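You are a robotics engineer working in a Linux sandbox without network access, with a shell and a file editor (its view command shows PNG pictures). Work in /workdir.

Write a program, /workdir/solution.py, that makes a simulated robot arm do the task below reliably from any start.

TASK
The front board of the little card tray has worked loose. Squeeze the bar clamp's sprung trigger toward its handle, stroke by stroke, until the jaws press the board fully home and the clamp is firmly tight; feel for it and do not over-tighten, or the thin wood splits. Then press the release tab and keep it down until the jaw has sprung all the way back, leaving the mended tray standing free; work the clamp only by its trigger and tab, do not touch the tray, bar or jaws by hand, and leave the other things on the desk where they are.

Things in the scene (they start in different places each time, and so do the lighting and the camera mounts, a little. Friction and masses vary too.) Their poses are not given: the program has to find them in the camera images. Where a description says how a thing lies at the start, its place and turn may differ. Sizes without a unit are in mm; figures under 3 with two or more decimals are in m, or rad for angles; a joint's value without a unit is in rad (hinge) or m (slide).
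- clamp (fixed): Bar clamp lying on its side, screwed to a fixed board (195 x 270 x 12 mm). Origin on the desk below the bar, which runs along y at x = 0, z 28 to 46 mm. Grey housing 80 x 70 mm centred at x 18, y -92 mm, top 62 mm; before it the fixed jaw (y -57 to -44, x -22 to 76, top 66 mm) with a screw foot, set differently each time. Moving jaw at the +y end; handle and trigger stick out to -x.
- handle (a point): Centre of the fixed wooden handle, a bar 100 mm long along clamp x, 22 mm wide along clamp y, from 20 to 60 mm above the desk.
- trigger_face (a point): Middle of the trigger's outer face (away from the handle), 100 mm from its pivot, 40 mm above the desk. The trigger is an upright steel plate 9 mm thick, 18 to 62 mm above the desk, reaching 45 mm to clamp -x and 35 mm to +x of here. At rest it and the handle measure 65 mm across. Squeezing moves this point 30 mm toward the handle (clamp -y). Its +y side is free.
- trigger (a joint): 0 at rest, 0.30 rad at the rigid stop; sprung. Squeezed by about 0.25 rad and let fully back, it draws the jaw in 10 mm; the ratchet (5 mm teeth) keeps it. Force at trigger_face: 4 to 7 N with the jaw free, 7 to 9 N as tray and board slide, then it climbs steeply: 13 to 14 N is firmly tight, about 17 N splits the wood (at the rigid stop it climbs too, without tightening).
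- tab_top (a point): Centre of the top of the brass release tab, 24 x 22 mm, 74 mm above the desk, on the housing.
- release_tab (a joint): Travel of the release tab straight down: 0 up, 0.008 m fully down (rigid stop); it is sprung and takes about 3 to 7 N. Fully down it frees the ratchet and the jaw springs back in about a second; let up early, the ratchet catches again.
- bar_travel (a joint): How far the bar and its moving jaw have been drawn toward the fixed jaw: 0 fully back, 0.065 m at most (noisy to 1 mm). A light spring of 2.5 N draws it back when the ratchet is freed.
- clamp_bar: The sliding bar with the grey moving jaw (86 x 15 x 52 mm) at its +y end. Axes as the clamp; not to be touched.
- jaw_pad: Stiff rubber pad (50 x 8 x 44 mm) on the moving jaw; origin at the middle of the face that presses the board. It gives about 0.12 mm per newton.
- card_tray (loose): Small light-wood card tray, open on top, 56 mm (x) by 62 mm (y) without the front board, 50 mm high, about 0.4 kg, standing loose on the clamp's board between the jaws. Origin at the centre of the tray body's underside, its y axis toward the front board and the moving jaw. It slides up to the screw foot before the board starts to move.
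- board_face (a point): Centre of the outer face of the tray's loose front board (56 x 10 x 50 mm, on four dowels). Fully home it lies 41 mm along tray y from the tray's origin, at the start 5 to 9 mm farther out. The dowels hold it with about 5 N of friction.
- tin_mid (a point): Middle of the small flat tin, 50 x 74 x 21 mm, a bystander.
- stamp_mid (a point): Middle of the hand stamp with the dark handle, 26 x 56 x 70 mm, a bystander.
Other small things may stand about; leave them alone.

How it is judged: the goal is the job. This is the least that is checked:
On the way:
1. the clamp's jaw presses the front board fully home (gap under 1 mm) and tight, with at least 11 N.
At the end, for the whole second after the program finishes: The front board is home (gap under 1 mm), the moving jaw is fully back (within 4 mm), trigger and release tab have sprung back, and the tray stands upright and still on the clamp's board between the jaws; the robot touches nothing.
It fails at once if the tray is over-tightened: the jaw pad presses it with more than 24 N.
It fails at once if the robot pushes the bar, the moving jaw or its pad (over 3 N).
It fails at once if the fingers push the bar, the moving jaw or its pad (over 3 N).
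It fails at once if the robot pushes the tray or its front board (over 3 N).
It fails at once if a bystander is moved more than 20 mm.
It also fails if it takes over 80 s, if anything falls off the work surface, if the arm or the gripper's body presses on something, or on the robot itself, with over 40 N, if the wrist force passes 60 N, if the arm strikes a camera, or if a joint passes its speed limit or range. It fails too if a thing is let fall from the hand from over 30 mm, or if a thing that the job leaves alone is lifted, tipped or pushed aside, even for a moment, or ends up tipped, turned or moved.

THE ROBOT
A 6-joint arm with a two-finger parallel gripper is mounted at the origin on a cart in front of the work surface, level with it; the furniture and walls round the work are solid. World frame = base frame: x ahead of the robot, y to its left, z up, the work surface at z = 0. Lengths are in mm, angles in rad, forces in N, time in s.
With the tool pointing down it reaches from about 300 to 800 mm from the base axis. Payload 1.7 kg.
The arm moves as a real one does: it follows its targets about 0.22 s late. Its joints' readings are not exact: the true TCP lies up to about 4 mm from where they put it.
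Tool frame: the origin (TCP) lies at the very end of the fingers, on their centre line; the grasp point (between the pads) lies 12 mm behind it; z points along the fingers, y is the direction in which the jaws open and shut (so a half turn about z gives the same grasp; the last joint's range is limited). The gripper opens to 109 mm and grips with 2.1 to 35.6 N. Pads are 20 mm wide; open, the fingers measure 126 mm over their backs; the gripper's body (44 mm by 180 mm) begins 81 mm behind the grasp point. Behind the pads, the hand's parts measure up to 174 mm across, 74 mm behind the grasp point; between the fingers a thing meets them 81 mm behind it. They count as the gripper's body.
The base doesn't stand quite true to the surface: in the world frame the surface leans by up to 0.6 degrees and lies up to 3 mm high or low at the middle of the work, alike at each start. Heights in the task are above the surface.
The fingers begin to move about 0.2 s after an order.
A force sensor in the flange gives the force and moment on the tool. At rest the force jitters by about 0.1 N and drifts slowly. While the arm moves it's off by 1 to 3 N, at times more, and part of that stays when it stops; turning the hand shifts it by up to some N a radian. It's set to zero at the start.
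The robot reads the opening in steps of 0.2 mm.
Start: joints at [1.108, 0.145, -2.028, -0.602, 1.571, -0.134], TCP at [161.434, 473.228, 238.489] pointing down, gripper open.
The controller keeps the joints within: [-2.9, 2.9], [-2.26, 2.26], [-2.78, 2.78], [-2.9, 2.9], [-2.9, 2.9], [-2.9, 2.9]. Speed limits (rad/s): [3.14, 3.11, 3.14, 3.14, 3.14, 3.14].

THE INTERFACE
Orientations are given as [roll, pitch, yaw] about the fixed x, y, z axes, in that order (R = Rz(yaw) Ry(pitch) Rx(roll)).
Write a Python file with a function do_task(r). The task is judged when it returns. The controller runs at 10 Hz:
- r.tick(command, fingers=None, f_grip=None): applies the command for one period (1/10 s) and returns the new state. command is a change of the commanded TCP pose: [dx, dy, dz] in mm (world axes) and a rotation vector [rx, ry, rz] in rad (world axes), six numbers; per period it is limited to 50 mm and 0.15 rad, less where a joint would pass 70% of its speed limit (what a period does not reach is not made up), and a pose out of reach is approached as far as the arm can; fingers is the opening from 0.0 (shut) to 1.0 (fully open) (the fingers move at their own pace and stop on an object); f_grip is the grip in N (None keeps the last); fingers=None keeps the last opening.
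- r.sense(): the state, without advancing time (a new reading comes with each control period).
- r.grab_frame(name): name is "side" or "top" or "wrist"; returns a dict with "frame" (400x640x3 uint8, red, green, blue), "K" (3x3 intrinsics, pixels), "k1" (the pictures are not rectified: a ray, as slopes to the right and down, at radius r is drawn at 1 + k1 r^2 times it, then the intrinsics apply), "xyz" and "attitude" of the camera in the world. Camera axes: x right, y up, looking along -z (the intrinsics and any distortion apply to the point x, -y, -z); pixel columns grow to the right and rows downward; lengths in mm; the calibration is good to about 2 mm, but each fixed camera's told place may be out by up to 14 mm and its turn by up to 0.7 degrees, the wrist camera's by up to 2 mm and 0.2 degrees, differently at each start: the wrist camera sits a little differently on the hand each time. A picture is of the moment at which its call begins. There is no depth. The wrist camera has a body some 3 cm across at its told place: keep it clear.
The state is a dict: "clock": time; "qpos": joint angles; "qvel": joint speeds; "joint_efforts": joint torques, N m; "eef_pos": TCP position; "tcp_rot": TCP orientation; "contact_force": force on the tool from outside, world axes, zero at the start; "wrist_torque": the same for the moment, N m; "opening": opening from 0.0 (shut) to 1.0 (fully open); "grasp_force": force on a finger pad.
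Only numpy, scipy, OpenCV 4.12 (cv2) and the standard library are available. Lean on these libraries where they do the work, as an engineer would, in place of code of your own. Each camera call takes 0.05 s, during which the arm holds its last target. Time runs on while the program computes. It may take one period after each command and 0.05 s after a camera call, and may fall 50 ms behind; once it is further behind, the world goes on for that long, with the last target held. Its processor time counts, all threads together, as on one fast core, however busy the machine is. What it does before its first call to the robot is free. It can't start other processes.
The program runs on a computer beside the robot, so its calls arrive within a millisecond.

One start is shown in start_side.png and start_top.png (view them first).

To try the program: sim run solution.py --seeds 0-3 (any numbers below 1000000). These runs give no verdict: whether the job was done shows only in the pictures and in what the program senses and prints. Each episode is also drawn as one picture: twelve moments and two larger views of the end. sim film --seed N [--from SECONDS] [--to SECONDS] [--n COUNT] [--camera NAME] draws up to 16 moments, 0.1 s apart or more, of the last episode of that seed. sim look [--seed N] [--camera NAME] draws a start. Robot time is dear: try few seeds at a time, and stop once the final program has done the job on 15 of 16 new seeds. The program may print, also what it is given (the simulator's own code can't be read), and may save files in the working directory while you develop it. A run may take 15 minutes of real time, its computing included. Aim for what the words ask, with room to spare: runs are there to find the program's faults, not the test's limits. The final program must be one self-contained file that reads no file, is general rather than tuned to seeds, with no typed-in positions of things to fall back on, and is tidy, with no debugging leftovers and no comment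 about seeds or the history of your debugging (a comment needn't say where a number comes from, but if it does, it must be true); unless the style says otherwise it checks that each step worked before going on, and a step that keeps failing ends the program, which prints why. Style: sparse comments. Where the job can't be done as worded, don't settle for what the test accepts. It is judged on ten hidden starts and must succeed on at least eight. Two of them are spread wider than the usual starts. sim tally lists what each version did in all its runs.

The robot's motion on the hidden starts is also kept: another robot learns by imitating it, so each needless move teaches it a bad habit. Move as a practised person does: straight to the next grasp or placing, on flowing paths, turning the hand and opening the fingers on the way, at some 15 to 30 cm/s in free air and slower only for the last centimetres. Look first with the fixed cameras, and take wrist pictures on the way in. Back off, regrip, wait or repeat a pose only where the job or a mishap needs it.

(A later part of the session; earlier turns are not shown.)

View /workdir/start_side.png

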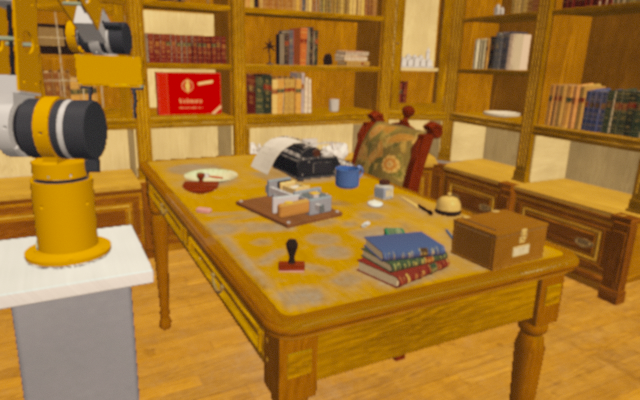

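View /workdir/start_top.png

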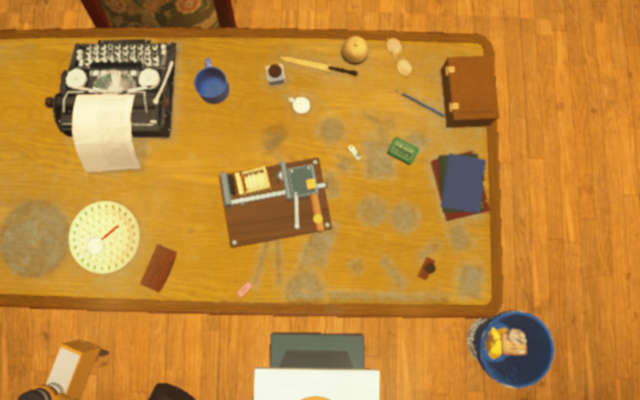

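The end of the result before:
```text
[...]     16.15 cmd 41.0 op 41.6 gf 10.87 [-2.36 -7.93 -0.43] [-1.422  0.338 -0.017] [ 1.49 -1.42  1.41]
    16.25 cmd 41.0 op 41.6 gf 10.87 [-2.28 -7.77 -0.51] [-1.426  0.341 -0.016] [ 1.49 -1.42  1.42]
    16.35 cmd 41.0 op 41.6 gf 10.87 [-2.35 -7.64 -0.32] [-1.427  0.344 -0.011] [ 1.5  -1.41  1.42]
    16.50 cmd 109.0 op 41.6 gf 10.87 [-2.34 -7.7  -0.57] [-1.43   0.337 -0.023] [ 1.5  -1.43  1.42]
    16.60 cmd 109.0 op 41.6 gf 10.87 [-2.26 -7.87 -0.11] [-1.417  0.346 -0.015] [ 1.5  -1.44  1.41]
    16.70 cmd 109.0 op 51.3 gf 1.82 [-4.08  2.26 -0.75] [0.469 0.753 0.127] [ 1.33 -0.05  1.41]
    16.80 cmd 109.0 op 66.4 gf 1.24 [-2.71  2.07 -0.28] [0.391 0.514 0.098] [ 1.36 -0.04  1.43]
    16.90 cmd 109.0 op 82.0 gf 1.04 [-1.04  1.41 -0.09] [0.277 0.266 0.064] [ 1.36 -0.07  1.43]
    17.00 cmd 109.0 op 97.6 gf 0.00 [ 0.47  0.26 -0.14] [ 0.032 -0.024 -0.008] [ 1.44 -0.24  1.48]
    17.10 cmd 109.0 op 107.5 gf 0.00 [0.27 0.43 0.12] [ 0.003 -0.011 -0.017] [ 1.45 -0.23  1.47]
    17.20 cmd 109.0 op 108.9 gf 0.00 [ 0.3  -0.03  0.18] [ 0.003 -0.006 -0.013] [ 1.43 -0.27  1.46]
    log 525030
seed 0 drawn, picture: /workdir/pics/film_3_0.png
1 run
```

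```bash
cd /workdir; cat > e2.py <<'E'
def do_task(r):
    clamp,sc=find_from_top(r.grab_frame('top'))
    a=Arm(r)
    def grasp(c): return np.r_[c.world((-68,-106,33)),c.yaw-.15]
    g=grasp(clamp); d=g-a.goal; d[2]=170-a.goal[2]
    T=np.linalg.norm(d[:3])/220; a.shift(d,T)
    while a.busy: a.step()
    clamp,sc,n,e=find_from_wrist(r.grab_frame('wrist'),clamp); print(sc,n,e)
    d=grasp(clamp)-a.goal; a.shift(d,1.4)
    while a.busy: a.step()
    R=Rot.from_euler('z',a.goal[3]).inv()
    a.shift(np.r_[R.inv().apply([0,-3,0]),0],.3)
    for i in range(6): a.step()
    r.grab_frame('wrist')
    f0=a.force.copy()
    F=lambda:2*a.state['grasp_force']
    def show(w): print('%.2f cmd %.1f op %.1f F %.2f'%(a.now,w,a.opening,F()),R.apply(a.force-f0).round(1),R.apply(a.state['eef_pos']-a.goal[:3]).round(1))
    w0=None
    for k in range(7):
        w=109 if w0 is None else w0+2
        print('stroke')
        while (w0 is None or w>w0-57) and F()<13.2:
            w=min(w,max(w-(2 if k<1 else 2.6),a.opening-max(.4,2*(13.5-F())/1.5))); a.step(w,9); show(w); r.grab_frame('wrist')
            if w0 is None and F()>1: w0=a.opening+1; print('w0',w0)
        for i in range(4): a.step(); show(w); r.grab_frame('wrist')
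        tight=F()>13
        for i in range(7): a.step(109)
        r.grab_frame('wrist')
        if tight: break
    a.shift([0,0,62,0],.6)
    while a.busy: a.step()
    a.shift(np.r_[clamp.world((4,-112,82)),clamp.yaw]-a.goal,.9)
    while a.busy: a.step(0,20)
    for i in range(4): a.step()
    f0=a.force.copy(); r.grab_frame('wrist')
    for i in range(30):
        if (a.force-f0)[2]>12: break
        a.shift([0,0,-.8,0],.05); a.step(); show(a.goal[2]-clamp.world((4,-112,74))[2])
    for i in range(12): a.step(); show(0); r.grab_frame('wrist')
    a.shift([0,0,60,0],.7)
    while a.busy: a.step()
    a.shift(np.r_[clamp.world((0,30,110)),clamp.yaw]-a.goal,.9)
    while a.busy: a.step(109)
    for i in range(3): a.step()
    r.grab_frame('wrist')
E
cat vis.py arm.py e2.py log.py > run.py; sim run run.py --seeds 0
```

```text
seed 0: stopped at 32.60 s: the program stopped with an error, or used up its computing time (32.6 s)
  peaks (forces smoothed over 0.04 s; joint_speed as a share of its limit): {'wrist_N': 33.22, 'joint_speed': 0.26}
  printed:
    0.7979588508605957 5 0.3485077906141214
    stroke
    5.30 cmd 107.0 op 109.0 F 0.00 [0.4 0.3 0.1] [0.2 0.5 1. ]
    5.45 cmd 105.0 op 107.8 F 0.00 [0.3 0.1 0.5] [0.1 0.5 0.9]
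    5.60 cmd 103.0 op 105.7 F 0.00 [ 0.3 -0.3  0.1] [0.1 0.5 0.9]
    5.75 cmd 101.0 op 103.8 F 0.00 [0.5 0.  0.1] [0.1 0.5 0.9]
    5.90 cmd 99.0 op 101.8 F 0.00 [0.4 0.1 0.3] [0.1 0.5 0.9]
    6.05 cmd 97.0 op 99.8 F 2.30 [0.3 1.8 0.1] [0.  0.5 0.8]
    w0 100.84953116381688
    6.20 cmd 95.0 op 97.8 F 2.71 [-0.1  3.2  0.1] [0.  0.6 0.8]
    6.35 cmd 93.0 op 95.9 F 4.26 [ 0.2  5.  -0.6] [-0.   0.7  0.8]
    6.50 cmd 91.0 op 93.8 F 4.07 [-0.2  4.7 -0.4] [-0.   0.7  0.8]
    6.65 cmd 89.0 op 91.9 F 4.12 [-0.4  4.5 -0.7] [-0.   0.7  0.8]
    6.80 cmd 87.0 op 89.8 F 5.31 [-0.4  6.1 -0.9] [-0.   0.8  0.8]
    6.95 cmd 85.0 op 87.9 F 5.28 [-0.4  6.  -1.1] [-0.   0.8  0.8]
    7.10 cmd 83.0 op 85.8 F 5.38 [ 0.1  6.4 -1.6] [-0.   0.8  0.8]
    7.25 cmd 81.0 op 83.9 F 5.41 [ 1.1  6.  -2.5] [-0.   0.8  0.8]
    7.40 cmd 79.0 op 81.8 F 5.47 [ 2.5  6.  -2.5] [0.  0.8 0.8]
    7.55 cmd 77.0 op 79.9 F 5.53 [ 3.9  6.6 -3.2] [0.  0.8 0.8]
    7.70 cmd 75.0 op 77.8 F 5.56 [ 4.5  6.8 -3.4] [0.1 0.8 0.9]
    7.85 cmd 73.0 op 75.8 F 4.33 [ 4.1  5.5 -2.2] [0.1 0.7 0.8]
    8.00 cmd 71.0 op 73.8 F 4.34 [ 3.5  5.5 -2.4] [0.1 0.7 0.9]
    8.15 cmd 69.0 op 71.8 F 4.37 [ 3.9  5.7 -1.8] [0.1 0.7 0.9]
    8.30 cmd 67.0 op 69.9 F 4.98 [ 4.8  6.4 -1.8] [0.2 0.8 0.9]
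    8.45 cmd 65.0 op 67.8 F 5.61 [ 4.6  6.9 -2. ] [0.2 0.8 1. ]
    8.60 cmd 63.0 op 65.9 F 5.60 [ 5.1  6.5 -2. ] [0.2 0.8 1. ]
    8.75 cmd 61.0 op 63.8 F 5.70 [ 5.3  6.9 -1.8] [0.3 0.8 1.1]
    8.90 cmd 59.0 op 61.9 F 6.01 [ 5.1  7.1 -2.5] [0.3 0.8 1.1]
    9.05 cmd 57.0 op 59.8 F 6.19 [ 5.4  6.7 -1.9] [0.3 0.8 1.1]
    9.20 cmd 55.0 op 57.9 F 6.25 [ 5.2  6.8 -2.3] [0.4 0.9 1.2]
    9.35 cmd 53.0 op 55.8 F 6.33 [ 5.7  7.3 -1.5] [0.4 0.9 1.2]
    9.50 cmd 51.0 op 53.9 F 5.02 [ 4.5  5.7 -0.6] [0.4 0.8 1.2]
    9.65 cmd 49.0 op 51.8 F 5.10 [4.6 5.4 0.2] [0.4 0.8 1.2]
    9.80 cmd 47.0 op 49.9 F 5.16 [ 4.5  5.9 -1.1] [0.5 0.8 1.2]
    9.95 cmd 45.0 op 47.8 F 6.14 [ 5.4  7.  -0.3] [0.5 0.9 1.3]
    10.10 cmd 43.0 op 45.9 F 6.43 [5.5 7.2 0.3] [0.5 0.9 1.3]
    10.25 cmd 43.0 op 43.9 F 6.58 [5.5 7.6 0.6] [0.5 1.  1.3]
    10.40 cmd 43.0 op 43.2 F 6.91 [6.2 8.2 0. ] [0.5 1.  1.3]
    10.55 cmd 43.0 op 43.2 F 6.93 [6.4 8.5 0. ] [0.5 1.  1.3]
    10.70 cmd 43.0 op 43.2 F 6.93 [ 6.5  8.4 -0. ] [0.5 1.  1.3]
    stroke
    11.60 cmd 100.2 op 108.9 F 0.00 [ 0.   0.1 -0.2] [-0.  -0.   0.9]
    11.75 cmd 97.6 op 105.6 F 0.00 [ 0.4 -0.  -0.1] [-0.  -0.   0.9]
    11.90 cmd 95.0 op 99.0 F 3.50 [ 1.   4.2 -1.3] [-0.1  0.1  0.9]
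    12.05 cmd 92.4 op 96.2 F 3.96 [-0.1  4.2 -1.4] [-0.1  0.2  0.9]
    12.20 cmd 89.8 op 93.6 F 4.01 [-0.3  4.5 -1.2] [-0.1  0.2  0.9]
    12.35 cmd 87.2 op 91.0 F 5.18 [ 0.1  6.  -1.9] [-0.1  0.2  0.9]
    12.50 cmd 84.6 op 88.4 F 5.23 [ 1.2  6.  -2.1] [-0.1  0.3  0.9]
    12.65 cmd 82.0 op 85.8 F 5.91 [ 2.2  6.9 -3.2] [-0.1  0.4  0.9]
    12.80 cmd 79.4 op 83.2 F 5.62 [ 3.3  6.9 -4.1] [-0.1  0.4  0.9]
    12.95 cmd 76.8 op 80.6 F 5.67 [ 4.   6.4 -4. ] [-0.1  0.4  0.9]
    13.10 cmd 74.2 op 78.0 F 5.85 [ 4.8  7.1 -3.8] [-0.   0.4  0.9]
    13.25 cmd 71.6 op 75.4 F 4.55 [ 4.1  5.2 -2.2] [-0.   0.4  0.9]
    13.40 cmd 69.0 op 72.8 F 4.56 [ 3.9  5.1 -1.7] [0.  0.4 1. ]
    13.55 cmd 66.4 op 70.2 F 5.15 [ 4.3  6.1 -1.6] [-0.   0.4  1. ]
    13.70 cmd 63.8 op 67.6 F 5.90 [ 5.4  6.9 -1.3] [0.1 0.5 1. ]
    13.85 cmd 61.2 op 65.0 F 5.93 [ 5.3  7.  -0.7] [0.  0.6 1. ]
    14.00 cmd 58.6 op 62.4 F 6.02 [ 5.2  7.6 -0.1] [0.1 0.6 1. ]
    14.15 cmd 56.0 op 59.8 F 6.14 [ 4.9  7.9 -1.4] [0.1 0.6 1.1]
    14.30 cmd 53.4 op 57.2 F 6.26 [ 5.   7.7 -0.6] [0.1 0.7 1.1]
    14.45 cmd 50.8 op 54.6 F 4.57 [3.5 5.1 0.7] [0.1 0.6 1.1]
    14.60 cmd 48.2 op 52.0 F 5.00 [4.  6.1 0.6] [0.1 0.7 1.1]
    14.75 cmd 45.6 op 49.4 F 5.18 [4.1 5.9 0.3] [0.1 0.7 1.1]
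    14.90 cmd 43.0 op 46.8 F 6.31 [5.1 7.4 0. ] [0.1 0.7 1.1]
    15.05 cmd 43.0 op 44.2 F 6.35 [5.5 7.4 0.5] [0.1 0.8 1.1]
    15.20 cmd 43.0 op 43.2 F 6.80 [ 5.7  7.9 -0.1] [0.1 0.8 1.1]
    15.35 cmd 43.0 op 43.2 F 6.81 [6.  8.  0.1] [0.1 0.8 1.1]
    15.50 cmd 43.0 op 43.2 F 6.81 [ 6.2  8.  -0.3] [0.1 0.8 1.1]
    stroke
    16.40 cmd 100.2 op 108.9 F 0.00 [0.1 0.1 0.2] [-0.1 -0.   0.9]
    16.55 cmd 97.6 op 105.6 F 0.00 [0.1 0.6 0.3] [-0.1 -0.   0.9]
    16.70 cmd 95.0 op 99.0 F 3.56 [-0.1  4.  -1.1] [-0.2  0.1  0.9]
    16.85 cmd 92.4 op 96.2 F 3.99 [-0.8  4.3 -0.7] [-0.2  0.2  0.8]
    17.00 cmd 89.8 op 93.6 F 4.04 [-0.5  3.9 -0.7] [-0.2  0.2  0.8]
    17.15 cmd 87.2 op 91.0 F 5.21 [-0.4  5.  -1.3] [-0.2  0.2  0.8]
    17.30 cmd 84.6 op 88.4 F 5.29 [ 0.9  5.  -2.5] [-0.2  0.3  0.8]
    17.45 cmd 82.0 op 85.8 F 5.96 [ 1.8  5.6 -3.2] [-0.2  0.4  0.8]
    17.60 cmd 79.4 op 83.2 F 6.81 [ 3.4  6.3 -5.5] [-0.2  0.4  0.8]
    17.75 cmd 76.8 op 80.6 F 8.05 [ 5.5  8.3 -6.1] [-0.2  0.6  0.8]
    17.90 cmd 74.2 op 78.0 F 8.03 [ 6.2  8.5 -4.3] [-0.2  0.7  0.8]
    18.05 cmd 71.6 op 75.4 F 6.19 [ 5.9  6.5 -2.1] [-0.2  0.6  0.8]
    18.20 cmd 69.0 op 72.8 F 6.74 [ 5.9  7.5 -2.5] [-0.1  0.7  0.8]
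    18.35 cmd 66.4 op 70.2 F 6.79 [ 6.2  7.3 -1.9] [-0.1  0.7  0.8]
    18.50 cmd 63.8 op 67.6 F 8.02 [ 7.1  8.7 -1.4] [-0.1  0.8  0.8]
    18.65 cmd 61.2 op 65.0 F 8.02 [ 6.5  9.4 -2.7] [-0.1  0.9  0.9]
    18.80 cmd 58.6 op 62.4 F 8.08 [ 6.7  9.6 -2.1] [-0.1  0.9  0.9]
    18.95 cmd 56.0 op 59.8 F 8.22 [ 7.4  9.6 -1.2] [-0.   0.9  0.9]
    19.10 cmd 53.4 op 57.2 F 8.34 [ 7.3  9.8 -1.5] [0. 1. 1.]
    19.25 cmd 50.8 op 54.6 F 8.35 [ 7.1 10.4 -0.8] [0. 1. 1.]
    19.40 cmd 48.2 op 52.0 F 7.08 [5.5 8.  0. ] [0. 1. 1.]
    19.55 cmd 45.6 op 49.4 F 7.91 [ 6.1 10.   0.4] [0. 1. 1.]
    19.70 cmd 43.0 op 46.8 F 9.32 [ 7.3 11.9 -1.2] [0.1 1.1 1.1]
    19.85 cmd 43.0 op 44.2 F 11.01 [ 8.2 13.6 -1.9] [0.1 1.4 1.1]
    20.00 cmd 43.0 op 43.3 F 11.45 [ 8.9 14.5 -1.7] [0.1 1.5 1.1]
    20.15 cmd 43.0 op 43.2 F 11.42 [ 9.3 14.3 -1.7] [0.1 1.5 1.1]
    20.30 cmd 43.0 op 43.2 F 11.42 [ 8.9 14.3 -1.6] [0.1 1.5 1.1]
    stroke
    21.20 cmd 100.2 op 108.9 F 0.00 [0.1 0.5 0.5] [ 0.  -0.   0.9]
    21.35 cmd 97.6 op 105.6 F 0.00 [0.2 0.2 0.4] [ 0.  -0.   0.9]
    21.50 cmd 95.0 op 99.0 F 3.57 [ 0.2  4.7 -1.1] [0.  0.1 0.9]
    21.65 cmd 92.4 op 96.2 F 5.26 [ 0.2  6.4 -1.9] [-0.1  0.2  0.9]
    21.80 cmd 89.8 op 93.6 F 6.78 [ 1.6  7.6 -3.4] [-0.1  0.4  0.9]
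    21.95 cmd 87.2 op 91.0 F 8.29 [ 2.6  8.7 -5. ] [-0.1  0.6  0.9]
    22.10 cmd 84.6 op 88.4 F 10.18 [ 4.6 10.7 -6.9] [-0.1  0.8  0.9]
    22.25 cmd 84.0 op 85.8 F 11.85 [ 6.6 12.4 -6.7] [-0.1  1.1  0.8]
    22.40 cmd 83.6 op 84.4 F 12.58 [ 7.5 13.7 -7. ] [-0.1  1.2  0.8]
    22.55 cmd 83.2 op 83.9 F 12.90 [ 8.  14.  -7.5] [-0.1  1.2  0.8]
    22.70 cmd 83.1 op 83.6 F 13.06 [ 8.5 14.3 -8. ] [-0.1  1.2  0.8]
    22.85 cmd 83.0 op 83.4 F 13.15 [ 8.7 14.5 -7.9] [-0.1  1.2  0.8]
    23.00 cmd 82.9 op 83.2 F 13.23 [ 8.9 14.3 -7.8] [-0.1  1.2  0.8]
    23.15 cmd 82.9 op 83.0 F 13.31 [ 8.9 14.4 -8.1] [-0.1  1.2  0.8]
    23.30 cmd 82.9 op 83.0 F 13.25 [ 8.8 14.4 -7.9] [-0.1  1.2  0.8]
    23.45 cmd 82.9 op 83.0 F 13.25 [ 8.7 14.2 -7.9] [-0.1  1.2  0.8]
    23.60 cmd 82.9 op 83.0 F 13.25 [ 8.7 14.5 -7.8] [-0.1  1.2  0.8]
    26.45 cmd 7.2 op 0.5 F 0.00 [-0.2 -0.5  0.6] [-0.   0.3  1.9]
    26.55 cmd 6.4 op 0.5 F 0.00 [-0.1 -0.5  0.5] [-0.1  0.3  2.3]
    26.65 cmd 5.6 op 0.5 F 0.00 [ 0.1 -0.2  0.8] [-0.4  0.3  2.1]
    26.75 cmd 4.8 op 0.5 F 0.00 [ 0.9 -0.4  0.9] [-0.8  0.3  1.7]
    26.85 cmd 4.0 op 0.5 F 0.00 [-0.2 -0.6  1. ] [-1.1  0.3  1.3]
    26.95 cmd 3.2 op 0.5 F 0.00 [ 0.1 -0.1  1. ] [-0.5  0.3  1.9]
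    27.05 cmd 2.4 op 0.5 F 0.00 [0.4 0.2 1.1] [-0.   0.4  2.3]
    27.15 cmd 1.6 op 0.5 F 0.00 [0.9 0.2 1.2] [0.2 0.4 2.6]
    27.25 cmd 0.8 op 0.5 F 0.00 [0.8 0.6 0.9] [0.5 0.4 2.8]
    27.35 cmd -0.0 op 0.5 F 0.00 [0.8 0.3 0.7] [0.7 0.4 2.9]
    27.45 cmd -0.8 op 0.5 F 0.00 [0.7 0.4 1.7] [0.8 0.5 3. ]
    27.55 cmd -1.6 op 0.5 F 0.00 [0.1 0.5 1.6] [1.  0.5 3.2]
    27.65 cmd -2.4 op 0.5 F 0.00 [0.  0.3 1.3] [1.1 0.5 3.2]
    27.75 cmd -3.2 op 0.5 F 1.44 [ 0.2 -0.1  2.7] [1.1 0.5 3.3]
    27.85 cmd -4.0 op 0.5 F 1.29 [0.5 0.1 3. ] [1.1 0.5 3.4]
    27.95 cmd -4.8 op 0.5 F 1.47 [ 1.5 -0.2  3.4] [1.  0.5 3.4]
    28.05 cmd -5.6 op 0.5 F 4.74 [-0.5 -0.   6.5] [1.  0.5 3.4]
    28.15 cmd -6.4 op 0.5 F 4.80 [1.1 0.4 5.8] [0.9 0.4 3.5]
    28.25 cmd -7.2 op 0.5 F 4.98 [1.7 0.3 6. ] [0.9 0.5 3.4]
    28.35 cmd -8.0 op 0.5 F 4.08 [2.5 0.4 6.1] [0.9 0.5 3.4]
    28.45 cmd -8.8 op 0.5 F 4.24 [3.4 1.  5.5] [0.8 0.5 3.3]
    28.55 cmd -9.6 op 0.5 F 4.54 [4.6 0.5 5.8] [0.8 0.5 3.2]
    28.65 cmd -10.4 op 0.5 F 4.83 [5.8 1.4 6.5] [0.8 0.4 3.2]
    28.75 cmd -11.2 op 0.5 F 8.77 [4.3 1.3 9.8] [0.8 0.5 3.2]
    28.85 cmd -12.0 op 0.5 F 17.69Traceback (most recent call last):
      File "/workdir/run.py", line 230, in do_task
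        pickle.dump((s.L,s.F),open('/workdir/d/r%s.pkl'%key,'wb')); print('log',key)
        ~~~~~~~~~~~^^^^^^^^^^^^^^^^^^^^^^^^^^^^^^^^^^^^^^^^^^^^^^^
    OSError: [Errno 27] File too large
     [-5.   0.7 18.8] [1.2 0.5 4. ]
    28.95 cmd 0.0 op 0.5 F 24.00 [-9.6 -0.3 25.5] [1.3 0.5 3.9]
    29.10 cmd 0.0 op 0.5 F 28.41 [-13.7  -1.1  30. ] [1.4 0.5 3.9]
    29.25 cmd 0.0 op 0.5 F 29.34 [-14.7  -1.1  30.8] [1.4 0.5 3.9]
    29.40 cmd 0.0 op 0.5 F 29.60 [-14.4  -1.3  31.1] [1.5 0.6 3.9]
    29.55 cmd 0.0 op 0.5 F 29.67 [-14.6  -1.2  31. ] [1.4 0.6 3.9]
    29.70 cmd 0.0 op 0.5 F 29.68 [-14.5  -1.2  30.9] [1.4 0.5 3.9]
    29.85 cmd 0.0 op 0.5 F 29.68 [-14.4  -0.8  30.9] [1.4 0.5 3.9]
    30.00 cmd 0.0 op 0.5 F 29.68 [-14.6  -1.2  30.9] [1.4 0.6 3.9]
    30.15 cmd 0.0 op 0.5 F 29.68 [-14.7  -1.5  31.2] [1.4 0.5 3.9]
    30.30 cmd 0.0 op 0.5 F 29.68 [-14.6  -1.2  31. ] [1.5 0.5 3.9]
    30.45 cmd 0.0 op 0.5 F 29.68 [-14.6  -1.2  31.1] [1.5 0.5 3.9]
    30.60 cmd 0.0 op 0.5 F 29.68 [-14.3  -1.4  31.4] [1.4 0.5 3.9]
seed 0 drawn, picture: /workdir/pics/film_4_0.png
1 run
```

```bash
cd /workdir; rm -f d/r*.pkl; cat > solution.py <<'E'
"""Tighten the bar clamp on the card tray by its trigger, then release it by its tab."""
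import cv2
import numpy as np
from scipy.optimize import least_squares
from scipy.spatial.transform import Rotation as Rot

cv2.setNumThreads(1)

# The clamp's shape in its own frame, mm. Plan rectangles are x0, x1, y0, y1, colour.
DESK = (205, 145, 45)
PLAN = [
    (-112, 83, -147, 123, (105, 62, 35)),  # board
    (-114, -22, -123, -101, (190, 115, 55)),  # handle
    (-95, -75, -122, -102, (245, 205, 75)),
    (-5, 5, -150, 110, (210, 215, 205)),  # bar
    (-22, 58, -127, -57, (150, 155, 145)),  # housing
    (-16, 52, -120, -64, (100, 112, 102)),
    (-22, 76, -57, -44, (165, 170, 160)),  # fixed jaw
    (-8, 16, -123, -101, (245, 205, 75)),  # tab
    (-98, -57, -64, -55, (210, 215, 205)),  # trigger
    (-57, -18, -70, -61, (210, 215, 205)),
]
# Bright screw and rivet heads: x, y, z, radius.
STUDS = [
    (71, -135.5, 14, 5.5), (-100, 110.5, 14, 5.5), (-100, -135.5, 14, 5.5),
    (47, -70, 64, 3), (47, -114, 64, 3), (-11, -70, 64, 3),
]
TAB = (4, -112, 74)
TAB_TRAVEL = 8
BAR_TOP = 46
BAR_END = -147

# With the pads parallel to the resting trigger, one pad edge bears on it at LEVER throughout.
GRASP = (-68, -106.5, 33)
GRASP_YAW = -0.15
LEVER = 100

OPEN = 109
TOUCH_OPENING = 102  # meeting the trigger at this opening keeps the other finger off the handle
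STROKE = 25.8  # past the second ratchet tooth, short of the rigid stop
TIGHT = 13.1
TIGHT_STIFFNESS = 1.5  # N per mm of finger travel
TAB_DOWN = 11


class Failure(Exception):
    pass


class Frame:
    def __init__(self, origin, rot):
        self.origin, self.rot = np.asarray(origin, float), rot
        self.yaw = rot.as_euler("xyz")[2]

    def world(self, pts):
        return np.asarray(pts, float) @ self.rot.as_matrix().T + self.origin


def project(cam, pts):
    p = (pts - cam["xyz"]) @ Rot.from_euler("xyz", cam["attitude"]).as_matrix()
    s = p[..., :2] * (1, -1) / -p[..., 2:]
    s = s * (1 + cam["k1"] * np.minimum((s ** 2).sum(-1, keepdims=True), 1.5))
    return s * np.diag(cam["K"])[:2] + cam["K"][:2, 2]


def rectify(cam, frame, xs, ys, z):
    """The picture resampled on a level grid of the frame; columns follow xs, rows ys."""
    grid = np.stack(np.broadcast_arrays(xs[None, :], ys[:, None], z), -1)
    uv = project(cam, frame.world(grid)).astype(np.float32)
    return cv2.remap(cam["frame"], uv, None, cv2.INTER_LINEAR)


def span(half, step):
    n = round(half / step)
    return np.arange(-n, n + 1) * step


def plan_template(xs, ys, yaw):
    c, s = np.cos(yaw), np.sin(yaw)
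    x, y = c * xs[None, :] + s * ys[:, None], c * ys[:, None] - s * xs[None, :]
    img = np.full(x.shape + (3,), DESK, np.uint8)
    for x0, x1, y0, y1, colour in PLAN:
        img[(x > x0) & (x < x1) & (y > y0) & (y < y1)] = colour
    return cv2.GaussianBlur(img, (0, 0), 0.8)


def match_plan(cam, frame, view, window, z, yaws):
    """Slide a window of the clamp's plan over a view; both are (xs, ys) grids in the frame."""
    img = cv2.GaussianBlur(rectify(cam, frame, *view, z), (0, 0), 0.8)
    fits = []
    for yaw in yaws:
        scores = cv2.matchTemplate(img, plan_template(*window, yaw), cv2.TM_CCOEFF_NORMED)
        _, score, _, (i, j) = cv2.minMaxLoc(scores)
        fits.append((score, view[0][i] - window[0][0], view[1][j] - window[1][0], yaw))
    score, x, y, yaw = max(fits)
    return Frame(frame.world((x, y, 0)), frame.rot * Rot.from_euler("z", yaw)), score


def find_from_top(cam):
    base = Frame((0, 0, 0), Rot.identity())
    rough, _ = match_plan(cam, base, (np.arange(200, 980, 6), span(520, 6)),
                          (span(150, 6), span(170, 6)), 30, span(1.2, 0.1))
    clamp, score = match_plan(cam, rough, (span(141, 3), span(177, 3)),
                              (span(126, 3), span(162, 3)), 30, span(0.075, 0.025))
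    if score < 0.4:
        raise Failure("the top camera does not show the clamp")
    return clamp


def find_studs(cam, clamp):
    step, reach = 0.4, 9
    points, pixels = [], []
    for x, y, z, radius in STUDS:
        t, v = span(radius + 2, step), span(radius + 2 + reach, step)
        disc = np.clip((radius - np.hypot(t[None, :], t[:, None])) / 0.8 + 0.5, 0, 1)
        blue = rectify(cam, clamp, x + v, y + v, z)[..., 2]
        scores = cv2.matchTemplate(np.float32(blue), np.float32(disc), cv2.TM_CCOEFF_NORMED)
        if scores.max() > 0.65:
            m = cv2.moments(np.maximum(scores - 0.85 * scores.max(), 0))
            dx, dy = np.array([m["m10"], m["m01"]]) / m["m00"] * step + v[0] - t[0]
            points.append((x, y, z))
            pixels.append(project(cam, clamp.world((x + dx, y + dy, z))))
    return np.array(points), np.array(pixels)


def find_from_wrist(cam, guess):
    """The clamp's pose fitted to its studs, or None if too few of them agree."""
    near, _ = match_plan(cam, guess, (np.arange(-139, 105, 1.5), np.arange(-169, 0, 1.5)),
                         (np.arange(-100, 66, 1.5), np.arange(-130, -39, 1.5)), 62, span(0.04, 0.04))
    points, pixels = find_studs(cam, near)

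    def frame(p):
        return Frame(p[:3], Rot.from_euler("xyz", p[3:]))

    def residual(p):
        return np.r_[(project(cam, frame(p).world(points)) - pixels).ravel(), 40 * p[3:5]]

    while len(points) >= 4:
        fit = least_squares(residual, np.r_[near.origin, 0, 0, near.yaw], x_scale="jac")
        errors = np.hypot(*fit.fun[:-2].reshape(-1, 2).T)
        if errors.max() < 1 and abs(fit.x[2]) < 12:
            return frame(fit.x)
        keep = errors < errors.max()
        points, pixels = points[keep], pixels[keep]
    return None


def bar_travel(cam, clamp):
    """How far the bar is drawn in, from where its bright tail meets the dark end cap."""
    ys = np.arange(BAR_END + 12, BAR_END - 72, -0.25)
    blue = rectify(cam, clamp, span(2, 0.5), ys, BAR_TOP)[..., 2].mean(1)
    return BAR_END - ys[np.argmax(blue < 0.7 * np.median(blue[:24]))]


class Arm:
    """The hand points down; its x, y, z and yaw follow a sum of overlapping smooth moves."""

    def __init__(self, r):
        self.r = r
        self.state = r.sense()
        self.sent = np.r_[self.state["eef_pos"], self.state["tcp_rot"][2]]
        self.goal = self.sent.copy()
        self.moves = []

    @property
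    def now(self):
        return self.r.sense()["clock"]

    @property
    def opening(self):
        return self.state["opening"] * OPEN

    @property
    def upward_force(self):
        return self.state["contact_force"][2]

    def look(self):
        return self.r.grab_frame("wrist")

    def shift(self, delta, duration, delay=0.0):
        delta = np.asarray(delta, float)
        self.goal = self.goal + delta
        self.moves.append((delta, self.now + delay, duration))

    def move_over(self, pose, duration, delay=0.0):
        self.shift((pose - self.goal) * (1, 1, 0, 1), duration, delay)

    def move_z(self, z, duration, delay=0.0):
        self.shift((0, 0, z - self.goal[2], 0), duration, delay)

    def halt(self):
        self.goal, self.moves = self.sent.copy(), []

    def step(self, opening=None, grip=None):
        t = self.now + 0.1
        self.moves = [m for m in self.moves if t < m[1] + m[2]]
        pose = self.goal.copy()
        for delta, start, duration in self.moves:
            u = max((t - start) / duration, 0)
            pose -= delta * (1 - u * u * (3 - 2 * u))
        d, self.sent = pose - self.sent, pose
        fingers = None if opening is None else float(np.clip(opening / OPEN, 0, 1))
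        self.state = self.r.tick([*d[:3], 0, 0, d[3]], fingers, grip)

    def run(self, seconds):
        end = self.now + seconds
        while self.now < end - 0.01:
            self.step()


def hand_pose(clamp, point):
    return np.r_[clamp.world(point), clamp.yaw + GRASP_YAW]


def approach(arm, clamp):
    """Bring the open fingers down astride trigger and handle; returns the refined clamp pose."""
    pose = hand_pose(clamp, GRASP)
    duration = max(np.linalg.norm((pose - arm.goal)[:2]) / 210, 1.6)
    arm.move_over(pose, duration)
    arm.move_z(115, 2.0, delay=duration - 1.3)
    arm.run(duration - 0.1)
    for _ in range(10):
        seen = find_from_wrist(arm.look(), clamp)
        if seen:
            break
        arm.step()
    else:
        raise Failure("the wrist camera does not show the clamp's screws and rivets")

    pose = hand_pose(seen, GRASP)
    arm.move_over(pose, 0.55)
    arm.move_z(pose[2], 1.05, delay=0.15)
    unloaded = arm.upward_force
    while arm.moves:
        arm.step()
        if arm.upward_force - unloaded > 10:
            arm.halt()
            arm.move_z(115, 0.5)
            arm.run(0.8)
            raise Failure("a finger met something on the way down to the trigger")
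    return seen


class Trigger:
    """One finger works the trigger as the gripper closes, so its pad feels the whole load."""

    def __init__(self, arm):
        self.arm = arm
        self.axis = np.array([-np.sin(arm.goal[3]), np.cos(arm.goal[3]), 0])
        self.rest = None

    @property
    def finger(self):
        return self.arm.state["eef_pos"] @ self.axis + self.arm.opening / 2

    @property
    def travel(self):
        return self.rest - self.finger

    @property
    def pad_force(self):
        return 2 * self.arm.state["grasp_force"]  # the reading is the mean of both pads

    @property
    def force(self):
        return self.pad_force * np.hypot(1, self.travel / LEVER)

    def touch(self):
        arm, opening = self.arm, OPEN
        while self.pad_force < 0.6:
            if opening < 80:
                raise Failure("the finger did not meet the trigger")
            opening -= 2.4
            arm.step(opening, grip=10)
        self.rest = self.finger + 0.6
        sideways = (TOUCH_OPENING - arm.opening - 1.2) / 2
        if sideways > 0.5:
            arm.shift(np.r_[-sideways * self.axis, 0], 0.5)

    def squeeze(self, stroke):
        """One stroke; returns the travel over which the force made its last climb, if to TIGHT."""
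        arm, opening = self.arm, self.arm.opening
        slack, deadline = 0, arm.now + 8
        while self.force < TIGHT:
            if self.force < TIGHT - 3:
                slack = self.travel
            if self.travel > stroke - 0.8:
                return None
            if arm.now > deadline:
                raise Failure("the trigger is stuck")
            # The fingers answer late, so never order more travel than would bring the force to its aim.
            lead = min((TIGHT + 0.4 - self.force) / TIGHT_STIFFNESS, stroke - self.travel)
            opening = min(opening, arm.opening - 2 * lead)
            arm.step(opening)
        return self.travel - slack

    def let_go(self):
        for _ in range(20):
            self.arm.step(OPEN)
            if self.travel < -0.5 and self.pad_force < 0.6:
                return
        raise Failure("the finger did not come off the trigger")


def tighten(arm, clamp):
    trigger = Trigger(arm)
    trigger.touch()
    stroke, drawn, misses = STROKE, 0, 0
    for count in range(1, 11):
        climb = trigger.squeeze(stroke)
        # The rubber pad makes the force climb over millimetres; the rigid stop does not.
        if climb is not None and climb > 1.5:
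            arm.run(0.2)
            print(f"tight on stroke {count}: {trigger.force:.1f} N at the trigger")
            trigger.let_go()
            return
        trigger.let_go()
        before, drawn = drawn, bar_travel(arm.look(), clamp)
        if climb is not None:
            stroke -= 1.5
        elif drawn < before + 2.5:
            misses += 1
            if misses == 3:
                raise Failure("the strokes do not draw the bar in")
    raise Failure("the clamp is not tight after ten strokes")


def press_tab(arm, top):
    """Press the tab, whose top is at this height, onto its stop."""
    unloaded = arm.upward_force
    while arm.sent[2] > top - TAB_TRAVEL - 7:
        if arm.state["eef_pos"][2] > top + 3:
            unloaded = arm.upward_force
        elif arm.upward_force - unloaded > TAB_DOWN:
            arm.halt()
            return True
        if not arm.moves:
            arm.shift((0, 0, -0.3, 0), 0.05)
        arm.step(0 if arm.sent[2] > top - 10 else None)
    return False


def await_jaw(arm, clamp):
    deadline = arm.now + 3
    while arm.now < deadline:
        arm.step()
        if abs(bar_travel(arm.look(), clamp)) < 2.5:
            arm.run(0.3)
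            return True
    return False


def release(arm, clamp):
    pose = hand_pose(clamp, TAB)
    top = pose[2]
    arm.move_z(top + 18, 0.55)
    arm.move_over(pose, 0.65, delay=0.3)
    arm.run(0.4)
    for _ in range(2):
        arm.move_z(top - TAB_TRAVEL + 0.5, 0.8, delay=0.35)
        arm.step(0, grip=15)
        down = press_tab(arm, top)
        back = down and await_jaw(arm, clamp)
        arm.move_z(top + 40, 0.5)
        arm.run(0.7)
        if back:
            return
    raise Failure("the jaw did not spring back" if down else "the release tab's stop was not felt")


def do_task(r):
    try:
        clamp = find_from_top(r.grab_frame("top"))
        arm = Arm(r)
        clamp = approach(arm, clamp)
        tighten(arm, clamp)
        release(arm, clamp)
        print("done: the jaw is back")
    except Failure as why:
        print(f"stopped: {why}")
E
sed -i 's/arm.step(0 if arm.sent\[2\] > top - 10 else None)/arm.step()/' solution.py
cat > log.py <<'E'

import pickle
class Spy:
    def __init__(s,r): s.r=r; s.L=[]; s.F=[]
    def sense(s): return s.r.sense()
    def tick(s,c,fingers=None,f_grip=None):
        st=s.r.tick(c,fingers,f_grip); s.L.append((np.array(c),fingers,f_grip,st))
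        if EXTRA and st['grasp_force']>2.2 and st['opening']>.1: s.grab_frame('wrist','x')
        return st
    def grab_frame(s,n,tag=''):
        t=s.r.sense()['clock']; f=s.r.grab_frame(n); s.F.append((t,n+tag,f)); return f
_do=do_task; _ap=approach; C=[]
def approach(a,c):
    k=_ap(a,c); C[:]=a,k; print('top err',(k.origin-c.origin).round(1),round(k.yaw-c.yaw,3),'clamp',k.origin.round(),round(k.yaw,2)); return k
def do_task(r):
    s=Spy(r)
    try:
        _do(s); print('time',r.sense()['clock'])
        if C:
            a,k=C; a.run(.5); a.move_z(130,.5); a.move_over(np.r_[k.world((-5,20,0)),k.yaw],.8); a.step(109); a.run(1.1); s.grab_frame('wrist','end')
    finally:
        key='%.0f'%(s.F[0][2]['K'][0,0]*1000)
        F=[(t,n,dict(f,frame=cv2.imencode('.jpg',f['frame'],[1,92])[1])) for t,n,f in s.F]
        pickle.dump((s.L,F,C and (C[1].origin,C[1].rot)),open('/workdir/d/r%s.pkl'%key,'wb')); print('log',key)
E
cat > an.py <<'E'
import sys,pickle
from solution import *
def load(key):
    L,F,c=pickle.load(open(f'd/r{key}.pkl','rb'))
    return L,[(t,n,dict(f,frame=cv2.imdecode(f['frame'],1))) for t,n,f in F],Frame(*c)
if __name__=='__main__':
    L,F,c=load(sys.argv[1]); P={round(t,2):f for t,n,f in F if n!='top'}
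    for cmd,fi,g,s in L:
        f=P.get(round(s['clock'],2))
        print('%.2f'%s['clock'],c.rot.inv().apply(s['eef_pos']-c.origin).round(1),'v%.0f'%(10*np.linalg.norm(cmd[:3])),fi and round(fi*109,1),'op %.1f F %.2f'%(s['opening']*109,2*s['grasp_force']),'Fz %.1f'%s['contact_force'][2],'' if f is None else 'bar %.2f'%bar_travel(f,c))
E
(cat solution.py; echo EXTRA=1; cat log.py) > run.py; sim run run.py --seeds 1
```

```text
seed 1: ran (31.95 s)
  peaks (forces smoothed over 0.04 s; joint_speed as a share of its limit): {'wrist_N': 24.0, 'joint_speed': 0.22}
  printed:
    top err [  7.6 -15.2  -4.1] 0.014 clamp [613. 144.  -4.] 0.24
    tight on stroke 5: 13.3 N at the trigger
    stopped: the jaw did not spring back
    time 28.9
    log 525030
seed 1 drawn, picture: /workdir/pics/film_5_1.png
1 run
```

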